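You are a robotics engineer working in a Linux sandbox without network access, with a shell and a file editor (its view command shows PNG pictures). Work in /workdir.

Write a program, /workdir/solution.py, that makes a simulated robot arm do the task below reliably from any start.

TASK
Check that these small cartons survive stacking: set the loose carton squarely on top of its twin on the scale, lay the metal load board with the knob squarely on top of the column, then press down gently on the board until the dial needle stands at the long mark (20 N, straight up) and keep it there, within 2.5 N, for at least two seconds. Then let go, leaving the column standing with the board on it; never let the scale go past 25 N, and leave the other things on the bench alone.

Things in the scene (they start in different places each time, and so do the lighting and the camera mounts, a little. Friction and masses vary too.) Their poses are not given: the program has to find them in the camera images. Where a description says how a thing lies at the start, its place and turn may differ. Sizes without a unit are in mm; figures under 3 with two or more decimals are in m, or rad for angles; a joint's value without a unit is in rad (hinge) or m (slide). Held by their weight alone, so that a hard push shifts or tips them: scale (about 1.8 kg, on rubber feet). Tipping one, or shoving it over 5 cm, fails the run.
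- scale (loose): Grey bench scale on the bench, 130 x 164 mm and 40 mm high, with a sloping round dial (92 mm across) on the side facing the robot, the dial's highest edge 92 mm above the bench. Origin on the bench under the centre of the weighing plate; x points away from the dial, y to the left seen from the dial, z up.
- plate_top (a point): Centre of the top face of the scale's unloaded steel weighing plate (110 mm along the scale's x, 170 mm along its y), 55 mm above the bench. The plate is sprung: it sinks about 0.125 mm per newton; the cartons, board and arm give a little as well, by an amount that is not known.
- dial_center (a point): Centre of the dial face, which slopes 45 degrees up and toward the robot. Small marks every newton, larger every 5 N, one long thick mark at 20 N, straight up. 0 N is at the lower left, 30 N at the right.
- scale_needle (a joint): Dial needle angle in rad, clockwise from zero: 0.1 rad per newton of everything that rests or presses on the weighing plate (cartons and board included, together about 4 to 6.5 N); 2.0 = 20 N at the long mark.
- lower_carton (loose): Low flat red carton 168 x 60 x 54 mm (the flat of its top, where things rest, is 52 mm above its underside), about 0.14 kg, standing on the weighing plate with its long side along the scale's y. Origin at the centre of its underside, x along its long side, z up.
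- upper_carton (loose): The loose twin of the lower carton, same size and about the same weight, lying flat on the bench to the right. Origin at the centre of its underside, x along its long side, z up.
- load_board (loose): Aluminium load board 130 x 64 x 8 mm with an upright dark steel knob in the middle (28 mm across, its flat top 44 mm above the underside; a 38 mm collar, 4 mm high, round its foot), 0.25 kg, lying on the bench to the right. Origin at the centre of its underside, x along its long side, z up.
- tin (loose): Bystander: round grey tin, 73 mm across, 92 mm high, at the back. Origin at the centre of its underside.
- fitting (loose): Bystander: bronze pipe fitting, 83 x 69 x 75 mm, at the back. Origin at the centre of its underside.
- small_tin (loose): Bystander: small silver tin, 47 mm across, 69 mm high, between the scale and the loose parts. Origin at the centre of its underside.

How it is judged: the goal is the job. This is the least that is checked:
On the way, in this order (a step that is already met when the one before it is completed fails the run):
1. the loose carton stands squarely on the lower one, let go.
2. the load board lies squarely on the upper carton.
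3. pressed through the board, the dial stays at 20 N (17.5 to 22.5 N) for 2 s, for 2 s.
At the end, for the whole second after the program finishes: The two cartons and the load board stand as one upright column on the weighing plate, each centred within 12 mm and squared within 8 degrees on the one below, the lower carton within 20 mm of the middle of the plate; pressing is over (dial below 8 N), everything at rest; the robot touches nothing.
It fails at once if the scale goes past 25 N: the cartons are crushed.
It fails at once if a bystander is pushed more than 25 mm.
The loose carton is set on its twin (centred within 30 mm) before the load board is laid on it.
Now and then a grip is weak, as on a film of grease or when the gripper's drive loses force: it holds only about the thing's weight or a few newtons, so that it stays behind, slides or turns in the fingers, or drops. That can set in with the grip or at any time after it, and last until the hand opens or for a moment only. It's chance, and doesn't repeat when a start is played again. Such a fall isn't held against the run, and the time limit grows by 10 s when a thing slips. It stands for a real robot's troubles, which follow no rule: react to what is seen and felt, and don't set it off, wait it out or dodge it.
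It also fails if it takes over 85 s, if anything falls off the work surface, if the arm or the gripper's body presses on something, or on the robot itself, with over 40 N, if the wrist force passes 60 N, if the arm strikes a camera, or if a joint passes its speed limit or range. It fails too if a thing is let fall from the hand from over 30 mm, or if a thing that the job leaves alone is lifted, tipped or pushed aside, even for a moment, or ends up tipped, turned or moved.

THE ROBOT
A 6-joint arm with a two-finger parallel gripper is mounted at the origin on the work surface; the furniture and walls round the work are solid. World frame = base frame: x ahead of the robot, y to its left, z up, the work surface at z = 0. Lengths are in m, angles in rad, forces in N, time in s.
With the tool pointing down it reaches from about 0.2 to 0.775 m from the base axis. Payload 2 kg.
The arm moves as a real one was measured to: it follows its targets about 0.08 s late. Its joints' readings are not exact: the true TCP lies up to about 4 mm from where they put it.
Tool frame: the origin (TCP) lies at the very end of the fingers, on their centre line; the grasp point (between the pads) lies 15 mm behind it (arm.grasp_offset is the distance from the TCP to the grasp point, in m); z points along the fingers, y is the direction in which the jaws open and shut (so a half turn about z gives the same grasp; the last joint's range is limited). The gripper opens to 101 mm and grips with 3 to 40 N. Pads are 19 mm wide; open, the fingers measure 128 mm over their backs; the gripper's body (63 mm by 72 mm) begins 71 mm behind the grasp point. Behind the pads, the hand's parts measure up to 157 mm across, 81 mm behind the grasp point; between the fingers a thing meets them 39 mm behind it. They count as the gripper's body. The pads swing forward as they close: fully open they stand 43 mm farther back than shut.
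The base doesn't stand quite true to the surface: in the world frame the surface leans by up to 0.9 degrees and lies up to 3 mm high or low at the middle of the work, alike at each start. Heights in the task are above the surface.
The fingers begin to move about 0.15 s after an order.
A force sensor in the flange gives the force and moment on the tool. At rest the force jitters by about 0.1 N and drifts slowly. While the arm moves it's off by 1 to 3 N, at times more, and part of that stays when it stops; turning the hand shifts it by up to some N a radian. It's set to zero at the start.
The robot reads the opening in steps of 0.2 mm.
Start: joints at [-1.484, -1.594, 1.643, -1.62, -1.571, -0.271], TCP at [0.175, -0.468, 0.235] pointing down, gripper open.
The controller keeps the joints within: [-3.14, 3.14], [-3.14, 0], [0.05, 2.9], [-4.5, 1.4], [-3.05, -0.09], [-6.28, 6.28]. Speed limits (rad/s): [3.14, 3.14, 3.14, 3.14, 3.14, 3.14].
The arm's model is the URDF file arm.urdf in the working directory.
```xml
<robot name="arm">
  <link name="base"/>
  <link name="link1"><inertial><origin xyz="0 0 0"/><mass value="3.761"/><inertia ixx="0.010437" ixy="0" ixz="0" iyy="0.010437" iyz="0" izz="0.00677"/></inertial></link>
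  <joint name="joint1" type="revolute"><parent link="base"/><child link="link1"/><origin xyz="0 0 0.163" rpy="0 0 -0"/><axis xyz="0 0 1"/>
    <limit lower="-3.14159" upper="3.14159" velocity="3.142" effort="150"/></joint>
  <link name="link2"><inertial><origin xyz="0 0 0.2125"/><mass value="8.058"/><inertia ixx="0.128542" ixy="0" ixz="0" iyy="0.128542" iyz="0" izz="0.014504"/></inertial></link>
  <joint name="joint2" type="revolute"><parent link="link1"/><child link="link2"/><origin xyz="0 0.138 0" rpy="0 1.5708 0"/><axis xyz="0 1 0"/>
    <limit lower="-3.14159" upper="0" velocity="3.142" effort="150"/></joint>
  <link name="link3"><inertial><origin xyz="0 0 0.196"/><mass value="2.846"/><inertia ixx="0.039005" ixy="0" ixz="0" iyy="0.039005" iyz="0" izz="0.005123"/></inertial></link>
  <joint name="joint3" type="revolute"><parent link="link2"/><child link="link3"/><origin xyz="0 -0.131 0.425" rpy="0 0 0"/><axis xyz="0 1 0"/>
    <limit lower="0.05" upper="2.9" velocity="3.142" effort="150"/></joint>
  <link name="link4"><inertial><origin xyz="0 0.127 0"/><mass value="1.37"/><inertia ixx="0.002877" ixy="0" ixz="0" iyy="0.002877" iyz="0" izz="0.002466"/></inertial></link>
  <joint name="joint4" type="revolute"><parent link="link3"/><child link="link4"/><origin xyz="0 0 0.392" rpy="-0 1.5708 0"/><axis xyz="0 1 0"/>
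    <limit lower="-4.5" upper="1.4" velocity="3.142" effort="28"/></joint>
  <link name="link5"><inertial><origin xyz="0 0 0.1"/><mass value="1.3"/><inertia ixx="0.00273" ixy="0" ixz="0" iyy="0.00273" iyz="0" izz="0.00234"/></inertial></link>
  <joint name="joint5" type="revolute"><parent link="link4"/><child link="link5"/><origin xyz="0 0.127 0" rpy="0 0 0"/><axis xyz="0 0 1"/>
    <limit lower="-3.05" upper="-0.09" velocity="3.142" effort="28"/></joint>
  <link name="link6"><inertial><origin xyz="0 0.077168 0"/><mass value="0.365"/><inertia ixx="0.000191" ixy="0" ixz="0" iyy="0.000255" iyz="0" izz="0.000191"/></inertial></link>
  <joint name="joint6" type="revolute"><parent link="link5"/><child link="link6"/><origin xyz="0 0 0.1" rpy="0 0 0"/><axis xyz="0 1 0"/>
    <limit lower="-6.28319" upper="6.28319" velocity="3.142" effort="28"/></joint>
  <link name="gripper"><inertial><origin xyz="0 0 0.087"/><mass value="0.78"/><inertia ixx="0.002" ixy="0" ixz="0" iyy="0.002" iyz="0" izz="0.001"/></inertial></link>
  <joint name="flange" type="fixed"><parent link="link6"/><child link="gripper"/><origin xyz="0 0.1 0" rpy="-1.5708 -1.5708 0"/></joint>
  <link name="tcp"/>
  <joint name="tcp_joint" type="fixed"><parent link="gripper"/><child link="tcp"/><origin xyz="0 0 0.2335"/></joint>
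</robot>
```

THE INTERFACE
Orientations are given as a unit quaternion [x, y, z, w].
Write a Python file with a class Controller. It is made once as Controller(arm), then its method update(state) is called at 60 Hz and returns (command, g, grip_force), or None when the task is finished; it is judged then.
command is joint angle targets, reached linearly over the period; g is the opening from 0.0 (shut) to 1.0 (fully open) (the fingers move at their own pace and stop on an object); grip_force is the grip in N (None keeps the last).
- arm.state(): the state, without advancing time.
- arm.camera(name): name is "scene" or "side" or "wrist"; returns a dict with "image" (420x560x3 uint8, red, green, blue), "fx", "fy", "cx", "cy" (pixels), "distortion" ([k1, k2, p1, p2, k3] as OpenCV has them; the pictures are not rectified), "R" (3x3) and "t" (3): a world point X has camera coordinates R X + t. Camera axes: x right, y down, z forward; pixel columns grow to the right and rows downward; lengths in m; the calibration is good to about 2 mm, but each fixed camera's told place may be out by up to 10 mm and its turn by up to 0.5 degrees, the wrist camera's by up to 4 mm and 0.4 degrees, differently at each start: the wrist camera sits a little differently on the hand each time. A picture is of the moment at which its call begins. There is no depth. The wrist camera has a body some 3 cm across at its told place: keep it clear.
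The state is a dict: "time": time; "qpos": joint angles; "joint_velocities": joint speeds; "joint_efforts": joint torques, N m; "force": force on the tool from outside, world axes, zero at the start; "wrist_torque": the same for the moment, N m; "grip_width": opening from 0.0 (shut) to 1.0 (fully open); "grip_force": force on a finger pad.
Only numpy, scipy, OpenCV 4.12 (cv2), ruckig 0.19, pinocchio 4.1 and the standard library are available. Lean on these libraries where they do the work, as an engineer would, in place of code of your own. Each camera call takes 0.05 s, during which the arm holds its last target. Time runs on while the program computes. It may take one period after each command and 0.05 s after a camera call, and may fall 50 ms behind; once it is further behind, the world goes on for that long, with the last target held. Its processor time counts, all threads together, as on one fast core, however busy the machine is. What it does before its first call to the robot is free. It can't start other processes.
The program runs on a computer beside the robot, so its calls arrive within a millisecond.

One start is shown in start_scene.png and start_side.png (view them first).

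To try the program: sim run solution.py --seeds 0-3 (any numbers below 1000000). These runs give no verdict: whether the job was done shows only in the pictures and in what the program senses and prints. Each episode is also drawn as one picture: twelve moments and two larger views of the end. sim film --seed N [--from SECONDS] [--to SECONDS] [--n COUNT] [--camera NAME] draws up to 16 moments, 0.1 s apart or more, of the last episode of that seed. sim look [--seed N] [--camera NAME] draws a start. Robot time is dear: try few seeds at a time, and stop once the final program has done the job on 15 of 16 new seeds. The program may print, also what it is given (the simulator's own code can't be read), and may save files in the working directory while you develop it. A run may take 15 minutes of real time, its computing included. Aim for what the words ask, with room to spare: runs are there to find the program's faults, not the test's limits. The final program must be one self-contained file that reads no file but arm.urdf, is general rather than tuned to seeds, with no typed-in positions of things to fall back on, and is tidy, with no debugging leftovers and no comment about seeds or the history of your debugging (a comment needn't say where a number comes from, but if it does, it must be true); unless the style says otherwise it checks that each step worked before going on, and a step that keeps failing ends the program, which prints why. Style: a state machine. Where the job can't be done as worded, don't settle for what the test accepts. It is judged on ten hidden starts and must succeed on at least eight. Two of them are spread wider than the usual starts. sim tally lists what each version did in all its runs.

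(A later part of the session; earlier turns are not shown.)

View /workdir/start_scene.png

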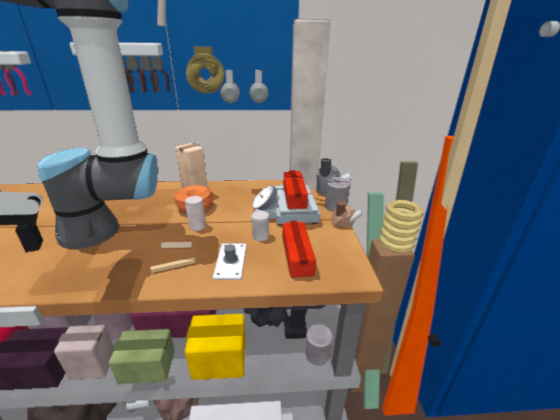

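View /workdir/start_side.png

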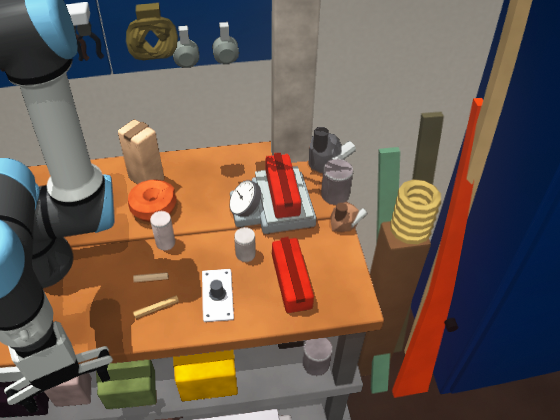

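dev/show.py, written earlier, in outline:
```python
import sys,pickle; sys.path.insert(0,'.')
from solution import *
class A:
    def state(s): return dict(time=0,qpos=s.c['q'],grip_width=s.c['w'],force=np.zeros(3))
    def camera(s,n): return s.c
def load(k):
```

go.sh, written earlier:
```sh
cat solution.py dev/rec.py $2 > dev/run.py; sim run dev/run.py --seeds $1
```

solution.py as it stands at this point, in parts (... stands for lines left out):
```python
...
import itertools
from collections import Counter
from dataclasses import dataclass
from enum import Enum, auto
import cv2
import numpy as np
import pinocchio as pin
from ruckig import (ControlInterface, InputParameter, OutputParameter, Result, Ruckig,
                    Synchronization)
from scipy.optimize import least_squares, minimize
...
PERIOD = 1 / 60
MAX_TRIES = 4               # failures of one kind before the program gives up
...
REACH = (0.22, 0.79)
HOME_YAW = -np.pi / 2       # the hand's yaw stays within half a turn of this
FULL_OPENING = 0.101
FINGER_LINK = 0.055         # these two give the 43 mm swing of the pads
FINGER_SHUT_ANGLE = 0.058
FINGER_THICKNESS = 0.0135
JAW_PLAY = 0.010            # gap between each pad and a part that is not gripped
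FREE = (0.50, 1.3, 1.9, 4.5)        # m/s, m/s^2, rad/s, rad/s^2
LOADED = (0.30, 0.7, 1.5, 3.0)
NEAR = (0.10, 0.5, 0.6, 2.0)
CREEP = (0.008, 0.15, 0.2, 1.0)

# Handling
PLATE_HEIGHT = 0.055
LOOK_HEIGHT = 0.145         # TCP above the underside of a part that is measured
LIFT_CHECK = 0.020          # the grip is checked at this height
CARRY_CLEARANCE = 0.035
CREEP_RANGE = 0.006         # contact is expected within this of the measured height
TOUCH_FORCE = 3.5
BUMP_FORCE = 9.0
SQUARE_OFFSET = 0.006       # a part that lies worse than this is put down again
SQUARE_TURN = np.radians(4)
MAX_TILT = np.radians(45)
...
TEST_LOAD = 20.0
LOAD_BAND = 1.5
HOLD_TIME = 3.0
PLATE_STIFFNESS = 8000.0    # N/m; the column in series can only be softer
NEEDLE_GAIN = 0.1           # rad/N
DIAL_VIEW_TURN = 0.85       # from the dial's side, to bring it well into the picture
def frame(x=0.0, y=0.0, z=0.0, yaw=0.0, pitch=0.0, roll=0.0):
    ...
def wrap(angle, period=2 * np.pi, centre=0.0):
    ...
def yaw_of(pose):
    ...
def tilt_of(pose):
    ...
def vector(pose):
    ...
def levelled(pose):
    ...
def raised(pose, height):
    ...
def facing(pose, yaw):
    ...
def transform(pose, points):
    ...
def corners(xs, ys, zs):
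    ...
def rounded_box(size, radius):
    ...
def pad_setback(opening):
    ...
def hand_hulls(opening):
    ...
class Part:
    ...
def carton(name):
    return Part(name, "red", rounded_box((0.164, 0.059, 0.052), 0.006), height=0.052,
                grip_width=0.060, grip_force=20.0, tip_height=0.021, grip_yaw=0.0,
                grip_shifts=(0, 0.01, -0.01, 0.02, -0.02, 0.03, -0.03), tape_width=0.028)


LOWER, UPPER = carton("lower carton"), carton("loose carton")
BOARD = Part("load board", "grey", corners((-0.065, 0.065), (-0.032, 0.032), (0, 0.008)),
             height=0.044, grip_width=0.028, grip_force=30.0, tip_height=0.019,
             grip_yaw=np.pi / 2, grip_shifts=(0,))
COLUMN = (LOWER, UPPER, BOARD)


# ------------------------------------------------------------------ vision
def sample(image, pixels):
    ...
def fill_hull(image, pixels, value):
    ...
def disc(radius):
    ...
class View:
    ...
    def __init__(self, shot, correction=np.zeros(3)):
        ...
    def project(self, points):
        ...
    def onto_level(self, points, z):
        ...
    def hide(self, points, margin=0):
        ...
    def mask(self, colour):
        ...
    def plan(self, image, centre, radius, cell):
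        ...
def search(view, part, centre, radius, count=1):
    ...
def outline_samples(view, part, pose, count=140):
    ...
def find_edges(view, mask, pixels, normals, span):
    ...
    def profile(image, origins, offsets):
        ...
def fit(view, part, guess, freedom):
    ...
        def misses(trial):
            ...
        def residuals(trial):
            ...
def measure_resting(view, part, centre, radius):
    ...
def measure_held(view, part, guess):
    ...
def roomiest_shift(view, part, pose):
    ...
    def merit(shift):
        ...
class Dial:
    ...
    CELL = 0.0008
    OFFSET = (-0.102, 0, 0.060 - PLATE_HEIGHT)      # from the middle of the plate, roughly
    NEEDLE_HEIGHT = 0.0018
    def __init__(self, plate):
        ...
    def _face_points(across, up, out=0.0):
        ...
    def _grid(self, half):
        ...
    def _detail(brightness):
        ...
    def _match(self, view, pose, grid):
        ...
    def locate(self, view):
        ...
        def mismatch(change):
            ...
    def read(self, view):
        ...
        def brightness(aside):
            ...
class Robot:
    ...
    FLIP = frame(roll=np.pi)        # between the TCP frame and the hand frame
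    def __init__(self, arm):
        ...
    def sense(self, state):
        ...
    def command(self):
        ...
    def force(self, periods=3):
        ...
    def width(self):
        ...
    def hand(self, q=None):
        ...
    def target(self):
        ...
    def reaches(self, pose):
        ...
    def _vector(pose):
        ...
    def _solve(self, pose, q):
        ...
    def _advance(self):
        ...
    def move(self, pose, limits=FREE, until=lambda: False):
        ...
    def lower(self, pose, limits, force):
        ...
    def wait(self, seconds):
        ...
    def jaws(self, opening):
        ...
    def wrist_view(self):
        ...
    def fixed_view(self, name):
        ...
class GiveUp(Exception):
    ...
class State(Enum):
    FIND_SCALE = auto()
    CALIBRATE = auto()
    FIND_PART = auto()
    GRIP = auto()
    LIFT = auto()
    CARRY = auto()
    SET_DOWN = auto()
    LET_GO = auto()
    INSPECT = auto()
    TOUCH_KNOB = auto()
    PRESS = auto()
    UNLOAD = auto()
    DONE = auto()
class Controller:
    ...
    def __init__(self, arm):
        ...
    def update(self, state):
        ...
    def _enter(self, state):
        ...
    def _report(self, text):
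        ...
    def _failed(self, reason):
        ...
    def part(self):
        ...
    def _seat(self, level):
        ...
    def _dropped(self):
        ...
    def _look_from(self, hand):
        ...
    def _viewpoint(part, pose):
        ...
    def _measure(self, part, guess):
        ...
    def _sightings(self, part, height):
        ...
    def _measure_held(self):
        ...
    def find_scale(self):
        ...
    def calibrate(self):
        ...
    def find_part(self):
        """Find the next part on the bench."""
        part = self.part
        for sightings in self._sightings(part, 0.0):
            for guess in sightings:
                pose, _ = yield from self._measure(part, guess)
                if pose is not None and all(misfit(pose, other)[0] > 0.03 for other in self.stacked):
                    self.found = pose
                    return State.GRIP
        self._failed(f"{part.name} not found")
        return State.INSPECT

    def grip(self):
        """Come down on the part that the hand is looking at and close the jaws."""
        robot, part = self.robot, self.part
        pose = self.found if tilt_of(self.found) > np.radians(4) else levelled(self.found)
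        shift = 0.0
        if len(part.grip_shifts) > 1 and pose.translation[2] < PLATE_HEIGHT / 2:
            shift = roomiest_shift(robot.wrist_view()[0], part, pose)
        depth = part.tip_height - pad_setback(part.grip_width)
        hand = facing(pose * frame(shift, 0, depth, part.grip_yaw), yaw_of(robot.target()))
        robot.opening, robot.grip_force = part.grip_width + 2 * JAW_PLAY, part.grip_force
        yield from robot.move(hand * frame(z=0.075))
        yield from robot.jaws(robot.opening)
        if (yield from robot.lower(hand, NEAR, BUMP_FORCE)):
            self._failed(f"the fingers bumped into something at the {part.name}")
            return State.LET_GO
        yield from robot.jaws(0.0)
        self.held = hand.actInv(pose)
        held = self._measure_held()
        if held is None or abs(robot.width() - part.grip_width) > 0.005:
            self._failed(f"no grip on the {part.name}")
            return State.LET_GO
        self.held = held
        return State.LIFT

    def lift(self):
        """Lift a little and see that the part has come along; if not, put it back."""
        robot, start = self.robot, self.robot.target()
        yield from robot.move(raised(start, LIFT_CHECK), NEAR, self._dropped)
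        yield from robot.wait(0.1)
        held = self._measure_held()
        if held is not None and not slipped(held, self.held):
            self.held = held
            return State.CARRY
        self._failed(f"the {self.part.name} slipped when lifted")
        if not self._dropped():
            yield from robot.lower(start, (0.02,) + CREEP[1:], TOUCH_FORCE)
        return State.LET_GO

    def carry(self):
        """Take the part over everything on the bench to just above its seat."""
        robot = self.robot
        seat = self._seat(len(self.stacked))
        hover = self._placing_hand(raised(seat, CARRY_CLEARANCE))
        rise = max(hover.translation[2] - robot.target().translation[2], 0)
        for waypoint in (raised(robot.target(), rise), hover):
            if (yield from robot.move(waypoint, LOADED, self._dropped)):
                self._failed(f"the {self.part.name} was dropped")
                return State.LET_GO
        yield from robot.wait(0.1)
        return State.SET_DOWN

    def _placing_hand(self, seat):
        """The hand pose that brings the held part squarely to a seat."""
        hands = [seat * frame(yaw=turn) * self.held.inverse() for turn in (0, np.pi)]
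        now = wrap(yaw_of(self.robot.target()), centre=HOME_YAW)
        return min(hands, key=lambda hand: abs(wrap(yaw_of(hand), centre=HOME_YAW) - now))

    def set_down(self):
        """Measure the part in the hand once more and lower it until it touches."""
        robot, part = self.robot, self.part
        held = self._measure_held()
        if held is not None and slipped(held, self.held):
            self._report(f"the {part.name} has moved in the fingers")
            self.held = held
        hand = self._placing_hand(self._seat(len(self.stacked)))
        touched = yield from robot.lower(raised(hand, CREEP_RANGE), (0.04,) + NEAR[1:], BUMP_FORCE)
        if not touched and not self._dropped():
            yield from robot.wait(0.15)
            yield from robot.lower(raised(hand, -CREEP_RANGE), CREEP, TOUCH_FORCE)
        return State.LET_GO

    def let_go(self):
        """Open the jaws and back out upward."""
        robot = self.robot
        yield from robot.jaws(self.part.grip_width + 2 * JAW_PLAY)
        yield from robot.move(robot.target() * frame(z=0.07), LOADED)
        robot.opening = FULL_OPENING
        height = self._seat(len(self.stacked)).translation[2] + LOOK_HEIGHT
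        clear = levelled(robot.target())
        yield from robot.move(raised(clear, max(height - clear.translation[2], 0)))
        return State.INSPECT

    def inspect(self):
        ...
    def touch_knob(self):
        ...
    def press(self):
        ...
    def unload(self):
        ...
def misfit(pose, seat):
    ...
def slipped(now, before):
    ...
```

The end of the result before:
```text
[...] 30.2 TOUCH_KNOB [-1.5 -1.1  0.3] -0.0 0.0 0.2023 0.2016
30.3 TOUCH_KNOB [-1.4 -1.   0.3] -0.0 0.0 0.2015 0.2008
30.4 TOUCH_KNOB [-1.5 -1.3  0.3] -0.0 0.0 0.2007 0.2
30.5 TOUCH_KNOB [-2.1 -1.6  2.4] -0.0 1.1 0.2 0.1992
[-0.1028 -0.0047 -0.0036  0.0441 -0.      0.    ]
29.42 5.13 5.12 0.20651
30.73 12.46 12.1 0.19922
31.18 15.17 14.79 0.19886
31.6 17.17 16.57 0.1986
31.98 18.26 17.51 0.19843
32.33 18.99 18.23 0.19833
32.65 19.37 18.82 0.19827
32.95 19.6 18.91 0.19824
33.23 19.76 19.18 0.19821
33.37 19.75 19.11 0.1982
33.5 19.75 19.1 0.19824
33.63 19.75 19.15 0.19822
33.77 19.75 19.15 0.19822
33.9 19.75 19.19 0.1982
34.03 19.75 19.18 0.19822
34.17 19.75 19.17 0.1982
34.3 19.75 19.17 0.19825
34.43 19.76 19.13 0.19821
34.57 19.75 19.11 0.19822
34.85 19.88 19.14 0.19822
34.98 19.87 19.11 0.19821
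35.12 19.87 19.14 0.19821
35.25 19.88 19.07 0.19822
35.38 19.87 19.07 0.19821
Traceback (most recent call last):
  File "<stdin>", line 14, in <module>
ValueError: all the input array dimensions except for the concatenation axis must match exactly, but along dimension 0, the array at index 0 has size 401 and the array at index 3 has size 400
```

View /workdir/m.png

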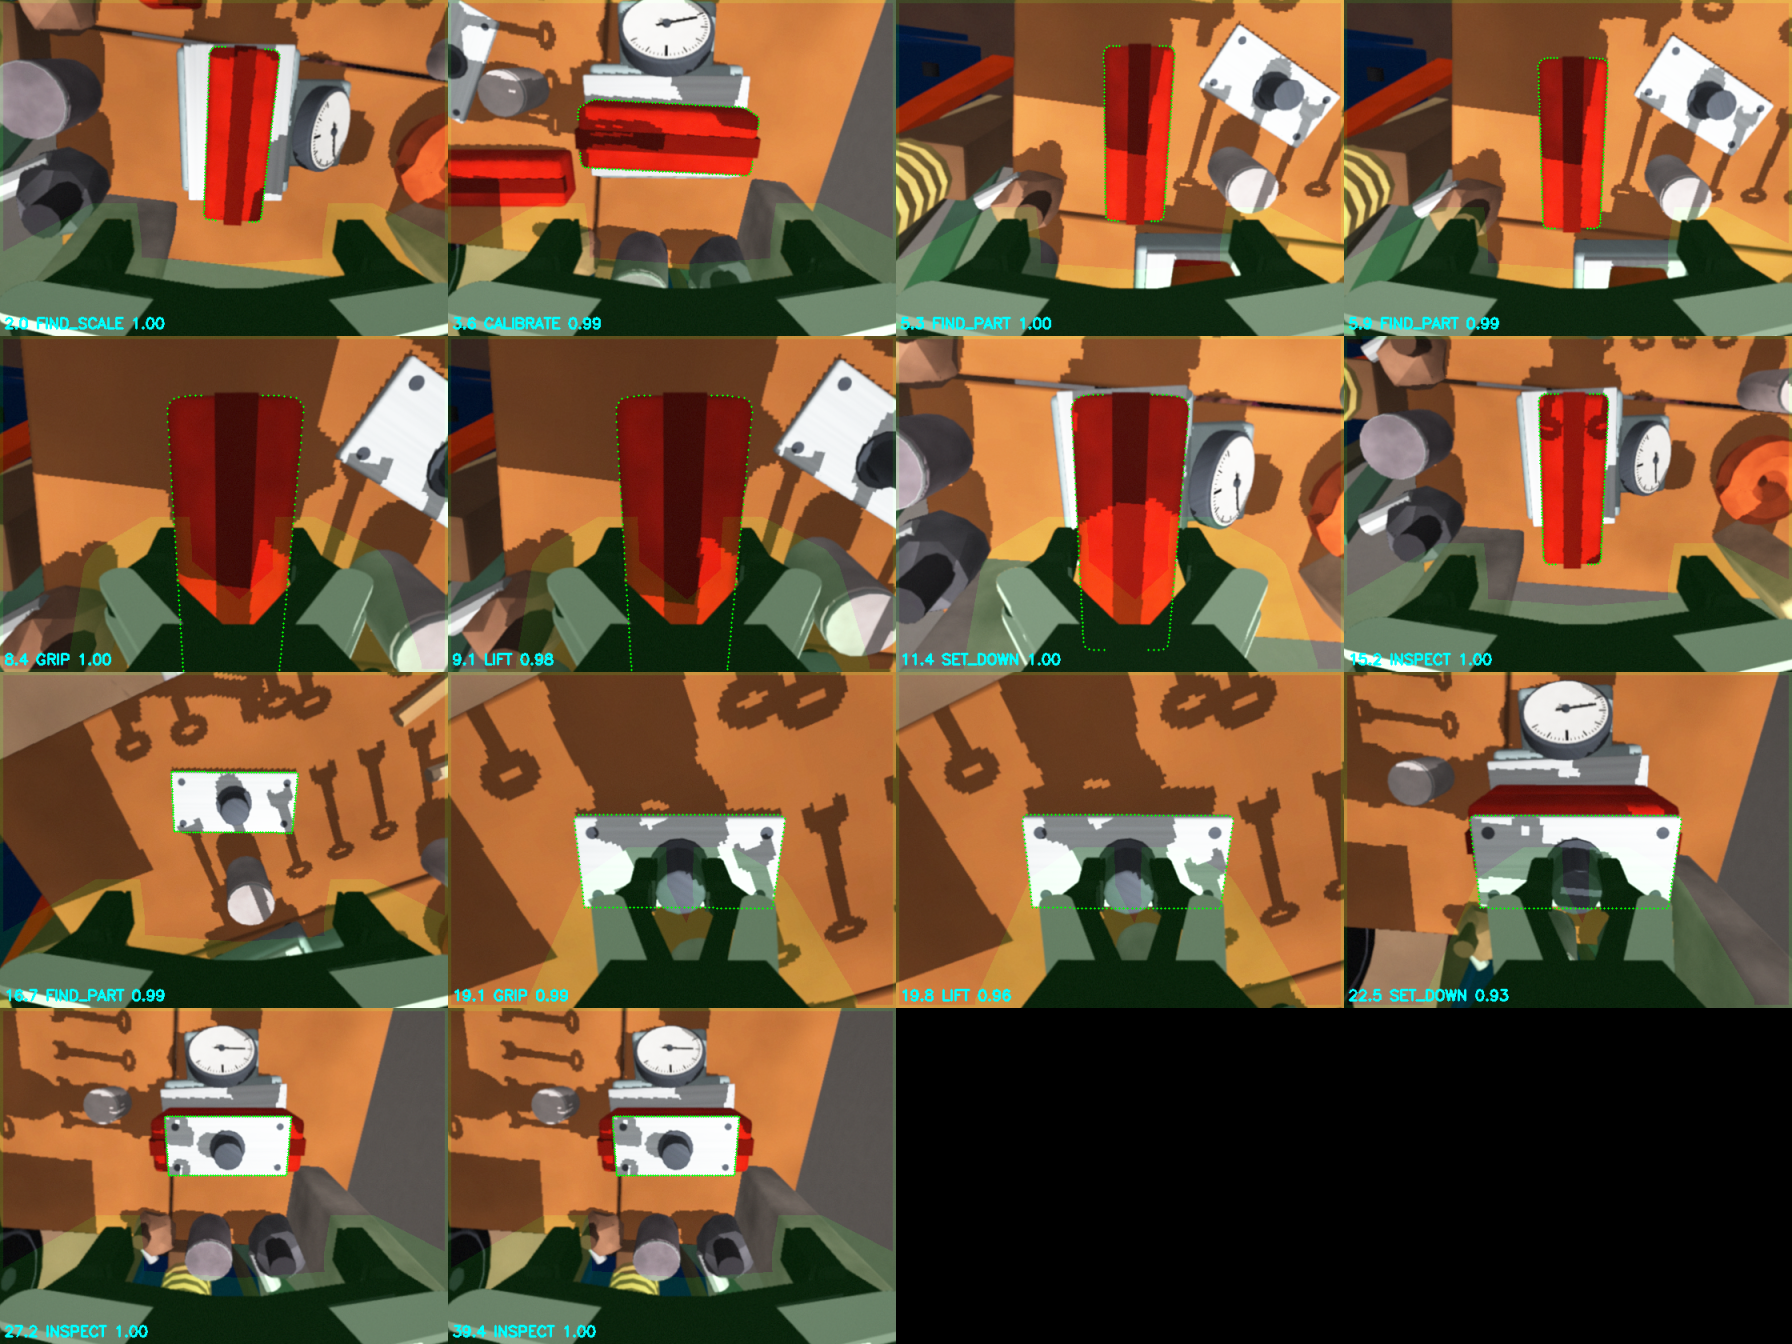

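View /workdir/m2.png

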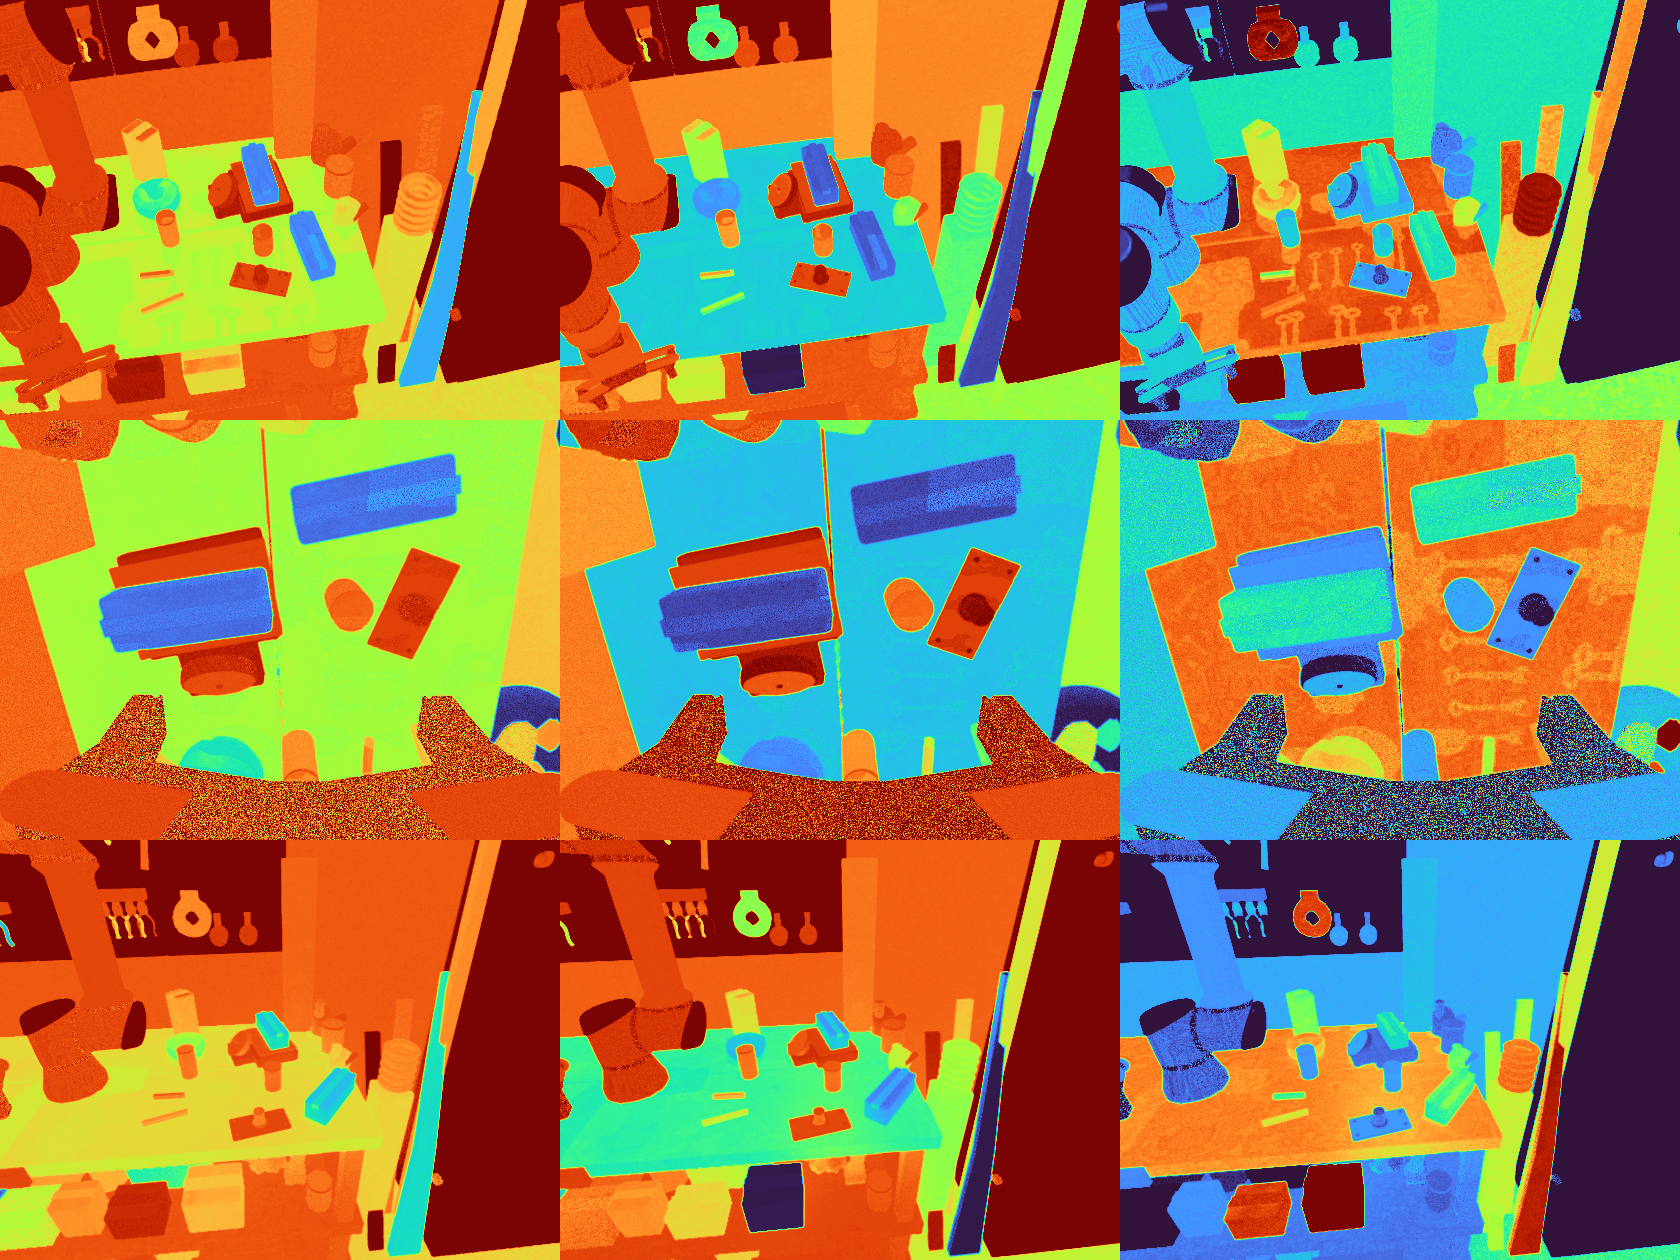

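```bash
cd /workdir; python - <<'E'
import sys; sys.path.insert(0,'dev')
from show import *
d,view=load(19148)
for l in d['log']:
    if 7.6<l[0]<11.5 and int(l[0]*60+.5)%4==0: print(round(l[0],2),l[1],l[2].round(1),round(l[3]*101,1),round(l[4],1),l[5][:4])
D=Dial(frame(*d['plate'])); D.pose=frame(*d['dial']); out=[]
for i,c in enumerate(d['shots']):
    if c['st'] in('PRESS','TOUCH_KNOB'):
        v,h=view(i)
        g=np.arange(-210,210)*.00025; f=sample(v.image,v.project(transform(D.pose,D._face_points(*np.meshgrid(g,-g)))))[...,::-1].astype('u1').copy()
        for r in (.0425,.0385,.026): cv2.circle(f,(210,210),int(r/.00025),(0,255,0))
        for n in range(0,31,5): a=(n-20)*.1; cv2.line(f,(210,210),(int(210+120*np.sin(a)),int(210-120*np.cos(a))),(0,0,255))
        out.append(f)
v2=view(13)[0]
cv2.imwrite('m2.png',np.vstack([np.hstack([out[0],out[-1],v.image[...,::-1].astype('u1')]),cv2.resize(v2.image[160:244,140:420,::-1].astype('u1'),(1400,420),interpolation=cv2.INTER_NEAREST)]))
# board size
for L,W,r in((.13,.064,1e-4),(.1285,.0625,1e-4),(.13,.064,.002),(.13,.064,.003),(.129,.063,.001)):
    BOARD.points=rounded_box((L,W,.008),r); o=[]
    for i,n,p,m,fr in d['fits']:
        if n==BOARD.name: P,m=fit(view(i)[0],BOARD,frame(*p),fr); o.append((round(P.translation[2]*1000,1).item(),round(np.degrees(vector(P)[5]),1).item()))
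    print(L,W,r,o)
E
```

View /workdir/m2.png

```text
7.67 GRIP [ 0.4 -0.5  0.3] 80.1 0.0 [ 0.6188 -0.067   0.0311 -1.4442]
7.73 GRIP [-0.5 -0.5 -0.1] 80.1 0.0 [ 0.6189 -0.067   0.0245 -1.4442]
7.8 GRIP [-0.7 -0.6  0.2] 80.1 0.0 [ 0.6188 -0.0669  0.0186 -1.4442]
7.87 GRIP [-0.9 -0.9 -0.2] 80.1 0.0 [ 0.6187 -0.067   0.014  -1.4443]
7.93 GRIP [-0.5 -1.1 -0. ] 80.1 0.0 [ 0.6187 -0.0669  0.0114 -1.4442]
8.0 GRIP [ 0.  -1.   0.5] 80.1 0.0 [ 0.6187 -0.0669  0.0105 -1.4442]
8.07 GRIP [-0.1 -0.5  0.7] 80.1 0.0 [ 0.6188 -0.067   0.0105 -1.4442]
8.13 GRIP [-0.  -0.7  0.5] 78.9 0.0 [ 0.6188 -0.067   0.0105 -1.4443]
8.2 GRIP [ 0.1 -0.7  0.5] 70.8 0.0 [ 0.6188 -0.067   0.0105 -1.4443]
8.27 GRIP [-0.1 -0.6  0.4] 62.3 0.0 [ 0.6188 -0.067   0.0105 -1.4442]
8.33 GRIP [ 0.1 -0.6  1.1] 59.8 22.6 [ 0.619  -0.067   0.0107 -1.4442]
8.4 GRIP [ 0.3 -0.4  1.8] 59.8 22.7 [ 0.619  -0.067   0.0107 -1.4442]
8.53 LIFT [ 0.2 -0.3  1.7] 59.8 22.7 [ 0.619  -0.067   0.0107 -1.4442]
8.6 LIFT [ 0.1 -0.7 -1.7] 59.8 22.5 [ 0.6188 -0.0669  0.0108 -1.4442]
8.67 LIFT [ 0.2 -0.5 -1.8] 59.8 22.5 [ 0.6186 -0.0669  0.0119 -1.4442]
8.73 LIFT [ 0.7 -0.9 -3.2] 59.8 22.5 [ 0.6186 -0.0669  0.0148 -1.4443]
8.8 LIFT [ 0.4 -1.1 -1.2] 59.8 22.5 [ 0.6186 -0.0669  0.0191 -1.4443]
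8.87 LIFT [-0.2 -0.4 -1. ] 59.8 22.5 [ 0.6187 -0.067   0.0239 -1.4443]
8.93 LIFT [-0.  -0.3 -1.8] 59.8 22.5 [ 0.6188 -0.067   0.0277 -1.4442]
9.0 LIFT [-0.5 -0.5 -1.2] 59.8 22.5 [ 0.6189 -0.067   0.0297 -1.4442]
9.07 LIFT [-0.4 -0.8 -1.5] 59.8 19.0 [ 0.6189 -0.067   0.0304 -1.4442]
9.2 CARRY [-0.4 -0.6 -1.4] 59.9 10.4 [ 0.6188 -0.067   0.0304 -1.4442]
9.27 CARRY [-0.  -0.9 -1.5] 59.8 11.5 [ 0.6187 -0.067   0.0305 -1.4442]
9.33 CARRY [ 0.  -0.8 -2. ] 59.6 12.3 [ 0.6186 -0.0669  0.0313 -1.4443]
9.4 CARRY [-0.2 -0.4 -2.5] 59.0 24.6 [ 0.6185 -0.0669  0.0342 -1.4442]
9.47 CARRY [ 0.3 -0.4 -3. ] 59.0 24.3 [ 0.6185 -0.0669  0.0401 -1.4442]
9.53 CARRY [-0.1 -1.2 -3. ] 59.0 24.3 [ 0.6185 -0.0669  0.049  -1.4443]
9.6 CARRY [ 0.3 -2.1 -3.4] 59.0 24.3 [ 0.6185 -0.0669  0.0611 -1.4443]
9.67 CARRY [ 0.3  0.  -2.1] 59.0 24.4 [ 0.6186 -0.0669  0.0759 -1.4442]
9.73 CARRY [ 0.3 -1.8 -2.5] 59.0 24.4 [ 0.6188 -0.067   0.0923 -1.4443]
9.8 CARRY [-0.1 -1.7 -1.7] 59.0 24.4 [ 0.6189 -0.067   0.1085 -1.4442]
9.87 CARRY [-0.5 -0.5 -1.4] 59.0 24.4 [ 0.619  -0.067   0.123  -1.4442]
9.93 CARRY [-0.4 -1.5 -1.1] 59.0 24.4 [ 0.619  -0.067   0.1346 -1.4442]
10.0 CARRY [-1.  -0.3  0.1] 59.0 24.4 [ 0.619  -0.067   0.1431 -1.4442]
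10.07 CARRY [-0.2 -0.9 -0.4] 59.0 24.4 [ 0.619  -0.067   0.1485 -1.4442]
10.13 CARRY [ 0.1 -1.2 -1.5] 59.0 24.4 [ 0.619  -0.067   0.1509 -1.4442]
10.2 CARRY [-0.2 -1.  -1.7] 59.0 24.4 [ 0.6189 -0.067   0.1515 -1.4443]
10.27 CARRY [ 0.3 -1.5 -2.1] 59.0 24.4 [ 0.6186 -0.0666  0.1516 -1.4444]
10.33 CARRY [ 0.6 -1.7 -1.9] 59.0 24.4 [ 0.6177 -0.0649  0.1514 -1.445 ]
10.4 CARRY [-0.1 -1.9 -1.5] 59.0 24.4 [ 0.6155 -0.0605  0.1514 -1.4463]
10.47 CARRY [-0.4 -1.9 -1.8] 59.0 24.4 [ 0.6119 -0.0531  0.1514 -1.4482]
10.53 CARRY [ 0.6 -1.4 -2.1] 59.0 24.4 [ 0.6068 -0.0425  0.1514 -1.4508]
10.6 CARRY [ 0.2 -1.8 -1.6] 59.0 24.4 [ 0.6001 -0.0287  0.1514 -1.4541]
10.67 CARRY [ 0.8 -1.2 -2.6] 59.0 24.4 [ 0.5921 -0.012   0.1514 -1.4582]
10.73 CARRY [-0.1 -1.3 -1.7] 59.0 24.4 [ 0.5829  0.0069  0.1514 -1.4626]
10.8 CARRY [-0.3 -1.6 -0.6] 59.0 24.4 [ 0.5733  0.0268  0.1515 -1.4672]
10.87 CARRY [-0.3 -1.8 -1.2] 59.0 24.4 [ 0.5636  0.0468  0.1515 -1.4719]
10.93 CARRY [-0.5 -0.7 -0.8] 59.0 24.4 [ 0.5541  0.0661  0.1516 -1.4763]
11.0 CARRY [-0.5 -0.2 -1.6] 59.0 24.4 [ 0.5456  0.0836  0.1516 -1.4803]
11.07 CARRY [-1.5 -0.5 -0.2] 59.0 24.4 [ 0.5385  0.0982  0.1516 -1.4836]
11.13 CARRY [-0.9  0.4 -1.6] 59.0 24.4 [ 0.5328  0.1097  0.1516 -1.4863]
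11.2 CARRY [-0.4  0.2 -0.7] 59.0 24.4 [ 0.5287  0.1181  0.1516 -1.4883]
11.27 CARRY [-0.3  0.2 -1.5] 59.0 24.4 [ 0.5261  0.1234  0.1517 -1.4896]
11.33 CARRY [-0.8 -1.1 -1.7] 59.0 24.4 [ 0.5249  0.1259  0.1516 -1.4902]
11.4 CARRY [-0.2 -1.1 -1.3] 59.0 24.4 [ 0.5245  0.1265  0.1516 -1.4906]
0.13 0.064 0.0001 [(-6.4, 0.6), (-4.5, -0.1), (15.2, -0.3), (191.6, 0.8), (152.8, 0.7), (152.9, 0.7)]
0.1285 0.0625 0.0001 [(-1.7, 0.4), (-2.4, -0.2), (17.2, -0.2), (193.8, 0.4), (157.6, 0.5), (157.7, 0.5)]
0.13 0.064 0.002 [(-3.9, 0.6), (-2.9, -0.2), (16.8, -0.5), (193.2, 1.0), (155.7, 0.7), (155.7, 0.7)]
0.13 0.064 0.003 [(-2.5, 0.5), (-2.1, -0.1), (17.6, -0.1), (194.0, 1.4), (157.1, 0.5), (157.2, 0.5)]
0.129 0.063 0.001 [(-2.1, 0.4), (-2.4, -0.3), (17.3, -0.5), (193.8, 0.9), (157.4, 0.5), (157.4, 0.5)]
```

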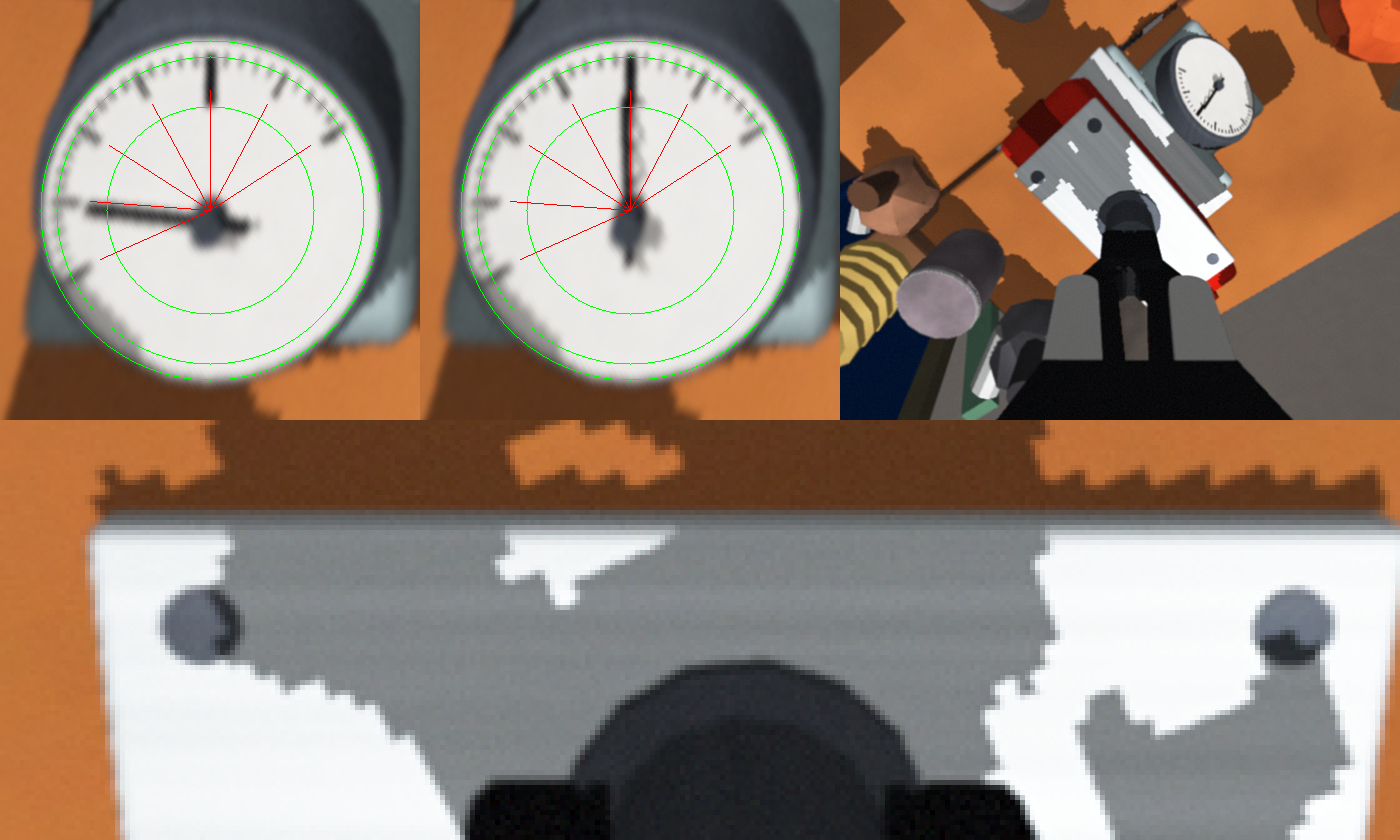

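```bash
cd /workdir; cat > dev/ed.py <<'E'
s=open('solution.py').read()
def rep(a,b):
    global s
    assert s.count(a)==1,a
    s=s.replace(a,b); open('solution.py','w').write(s)
def between(a,b,c):
    i=s.index(a); rep(s[i:s.index(b,i)],c)
E
python - <<'E'
exec(open('dev/ed.py').read())
rep('corners((-0.065, 0.065), (-0.032, 0.032), (0, 0.008)),','rounded_box((0.129, 0.063, 0.008), 0.001),')
rep("CARRY_CLEARANCE = 0.035","CARRY_CLEARANCE = 0.040")
rep("LIFT_CHECK = 0.020          # the grip is checked at this height\n","")
rep('''    # Looking
''','''    def _losing_grip(self):
        return self._dropped() or self.robot.state["grip_force"] < 0.6 * self.part.grip_force

    # Looking
''')
between("    def lift(self):","    def _placing_hand",'''    def lift(self):
        """Lift straight up to carrying height; a part that slips is put back."""
        robot, start = self.robot, self.robot.target()
        rise = (self._hover().translation - start.translation)[2]
        if not (yield from robot.move(raised(start, max(rise, 0.01)), LOADED, self._losing_grip)):
            held = self._measure_held()
            if held is not None and not slipped(held, self.held):
                return State.CARRY
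        self._failed(f"the {self.part.name} slipped when lifted")
        yield from robot.wait(0.15)
        held = self._measure_held()
        if not self._dropped():
            sunk = 0.035 if held is None else (self.held.translation - held.translation)[2]
            yield from self._touch_down(raised(start, sunk), 0.035 if held is None else CREEP_RANGE)
        return State.LET_GO

    def carry(self):
        """Take the part over everything on the bench to just above its seat."""
        if (yield from self.robot.move(self._hover(), LOADED, self._dropped)):
            self._failed(f"the {self.part.name} was dropped")
            return State.LET_GO
        yield from self.robot.wait(0.1)
        return State.SET_DOWN

    def _hover(self):
        return raised(self._placing_hand(self._seat(len(self.stacked))), CARRY_CLEARANCE)

    def _touch_down(self, hand, doubt):
        """Lower the held part until it touches, which should be within doubt of this pose."""
        robot = self.robot
        if (robot.target().translation - hand.translation)[2] > doubt:
            if (yield from robot.lower(raised(hand, doubt), (0.05,) + NEAR[1:], BUMP_FORCE)):
                return
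            yield from robot.wait(0.15)
        if not self._dropped():
            yield from robot.lower(raised(hand, -doubt), CREEP, TOUCH_FORCE)

''')
between("        hand = self._placing_hand(self._seat(len(self.stacked)))\n","    def let_go",'''        yield from self._touch_down(self._placing_hand(self._seat(len(self.stacked))), CREEP_RANGE)
        return State.LET_GO

''')
rep("robot, part = self.robot, self.part\n        held = self._measure_held()","part = self.part\n        held = self._measure_held()")
E
sh dev/go.sh 3-8
```

```text
seed 3: ran (41.27 s, 0.13 s of it while the program computed)
  peaks (forces smoothed over 0.04 s; joint_speed as a share of its limit): {'wrist_N': 14.81, 'joint_speed': 0.76}
  printed:
     13.6 s  loose carton: 0.2 mm and 0.1 degrees off its seat
     26.8 s  load board: 1.1 mm and 0.2 degrees off its seat
     28.9 s  the column weighs 5.2 N
     35.9 s  held 18.8 to 19.8 N for 3.1 s
     39.9 s  load board: 1.0 mm and 0.2 degrees off its seat
     39.9 s  DONE
    rec 92144 cam err [-0.0005 -0.0002  0.    ] min match 0.8
seed 4: ran (69.31 s, 0.24 s of it while the program computed)
  peaks (forces smoothed over 0.04 s; joint_speed as a share of its limit): {'wrist_N': 42.71, 'joint_speed': 0.7}
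  printed:
     17.8 s  loose carton: 1.2 mm and 0.0 degrees off its seat
     23.2 s  the load board slipped when lifted
     32.6 s  loose carton: 1.3 mm and 0.0 degrees off its seat
     38.0 s  the load board slipped when lifted
     47.5 s  loose carton: 1.3 mm and 0.0 degrees off its seat
     53.0 s  the load board slipped when lifted
     62.4 s  loose carton: 1.2 mm and 0.0 degrees off its seat
     67.9 s  the load board slipped when lifted
     67.9 s  giving up in LIFT: the load board slipped when lifted, 4 times
    rec 49734 cam err [-0.0005 -0.0005  0.    ] min match 0.11
seed 5: ran (63.33 s, 0.28 s of it while the program computed)
  peaks (forces smoothed over 0.04 s; joint_speed as a share of its limit): {'wrist_N': 14.84, 'joint_speed': 0.6}
  printed:
      7.4 s  the loose carton slipped when lifted
     12.8 s  lower carton: 0.0 mm and 0.0 degrees off its seat
     23.6 s  loose carton: 0.4 mm and 0.0 degrees off its seat
     27.6 s  the load board slipped when lifted
     34.6 s  loose carton: 0.4 mm and 0.0 degrees off its seat
     47.8 s  load board: 1.4 mm and 0.1 degrees off its seat
     50.8 s  the column weighs 5.1 N
     57.1 s  held 18.8 to 19.8 N for 3.1 s
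     61.9 s  load board: 1.5 mm and 0.1 degrees off its seat
     61.9 s  DONE
    rec 16010 cam err [-0.0031  0.0013  0.    ] min match 0.44
seed 6: ran (40.32 s, 0.05 s of it while the program computed)
  peaks (forces smoothed over 0.04 s; joint_speed as a share of its limit): {'wrist_N': 14.92, 'joint_speed': 0.65}
  printed:
     14.4 s  loose carton: 0.1 mm and 0.1 degrees off its seat
     25.8 s  load board: 1.3 mm and 0.1 degrees off its seat
     28.0 s  the column weighs 5.1 N
     34.9 s  held 18.9 to 19.8 N for 3.1 s
     39.0 s  load board: 1.3 mm and 0.1 degrees off its seat
     39.0 s  DONE
    rec 13054 cam err [-0.0002  0.0009  0.    ] min match 0.93
seed 7: ran (40.95 s, 0.1 s of it while the program computed)
  peaks (forces smoothed over 0.04 s; joint_speed as a share of its limit): {'wrist_N': 14.6, 'joint_speed': 0.76}
  printed:
     13.9 s  loose carton: 0.4 mm and 0.4 degrees off its seat
     25.2 s  load board: 0.4 mm and 0.1 degrees off its seat
     28.2 s  the column weighs 5.2 N
     34.8 s  held 19.1 to 19.8 N for 3.0 s
     39.6 s  load board: 0.3 mm and 0.1 degrees off its seat
     39.6 s  DONE
    rec 33424 cam err [ 0.0001 -0.0007  0.    ] min match 0.79
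seed 8: ran (68.4 s, 0.27 s of it while the program computed)
  peaks (forces smoothed over 0.04 s; joint_speed as a share of its limit): {'wrist_N': 28.39, 'joint_speed': 0.89}
  printed:
     16.7 s  loose carton: 0.7 mm and 0.0 degrees off its seat
     22.1 s  the load board slipped when lifted
     31.6 s  loose carton: 0.7 mm and 0.0 degrees off its seat
     37.1 s  the load board slipped when lifted
     46.6 s  loose carton: 0.7 mm and 0.0 degrees off its seat
     52.1 s  the load board slipped when lifted
     61.6 s  loose carton: 0.7 mm and 0.0 degrees off its seat
     67.0 s  the load board slipped when lifted
     67.0 s  giving up in LIFT: the load board slipped when lifted, 4 times
    rec 20752 cam err [ 0.0008 -0.0008  0.    ] min match 0.81
seed 3 drawn, picture: /workdir/pics/film_10_3.png
seed 4 drawn, picture: /workdir/pics/film_10_4.png
seed 5 drawn, picture: /workdir/pics/film_10_5.png
seed 6 drawn, picture: /workdir/pics/film_10_6.png
seed 7 drawn, picture: /workdir/pics/film_10_7.png
seed 8 drawn, picture: /workdir/pics/film_10_8.png
6 run
```

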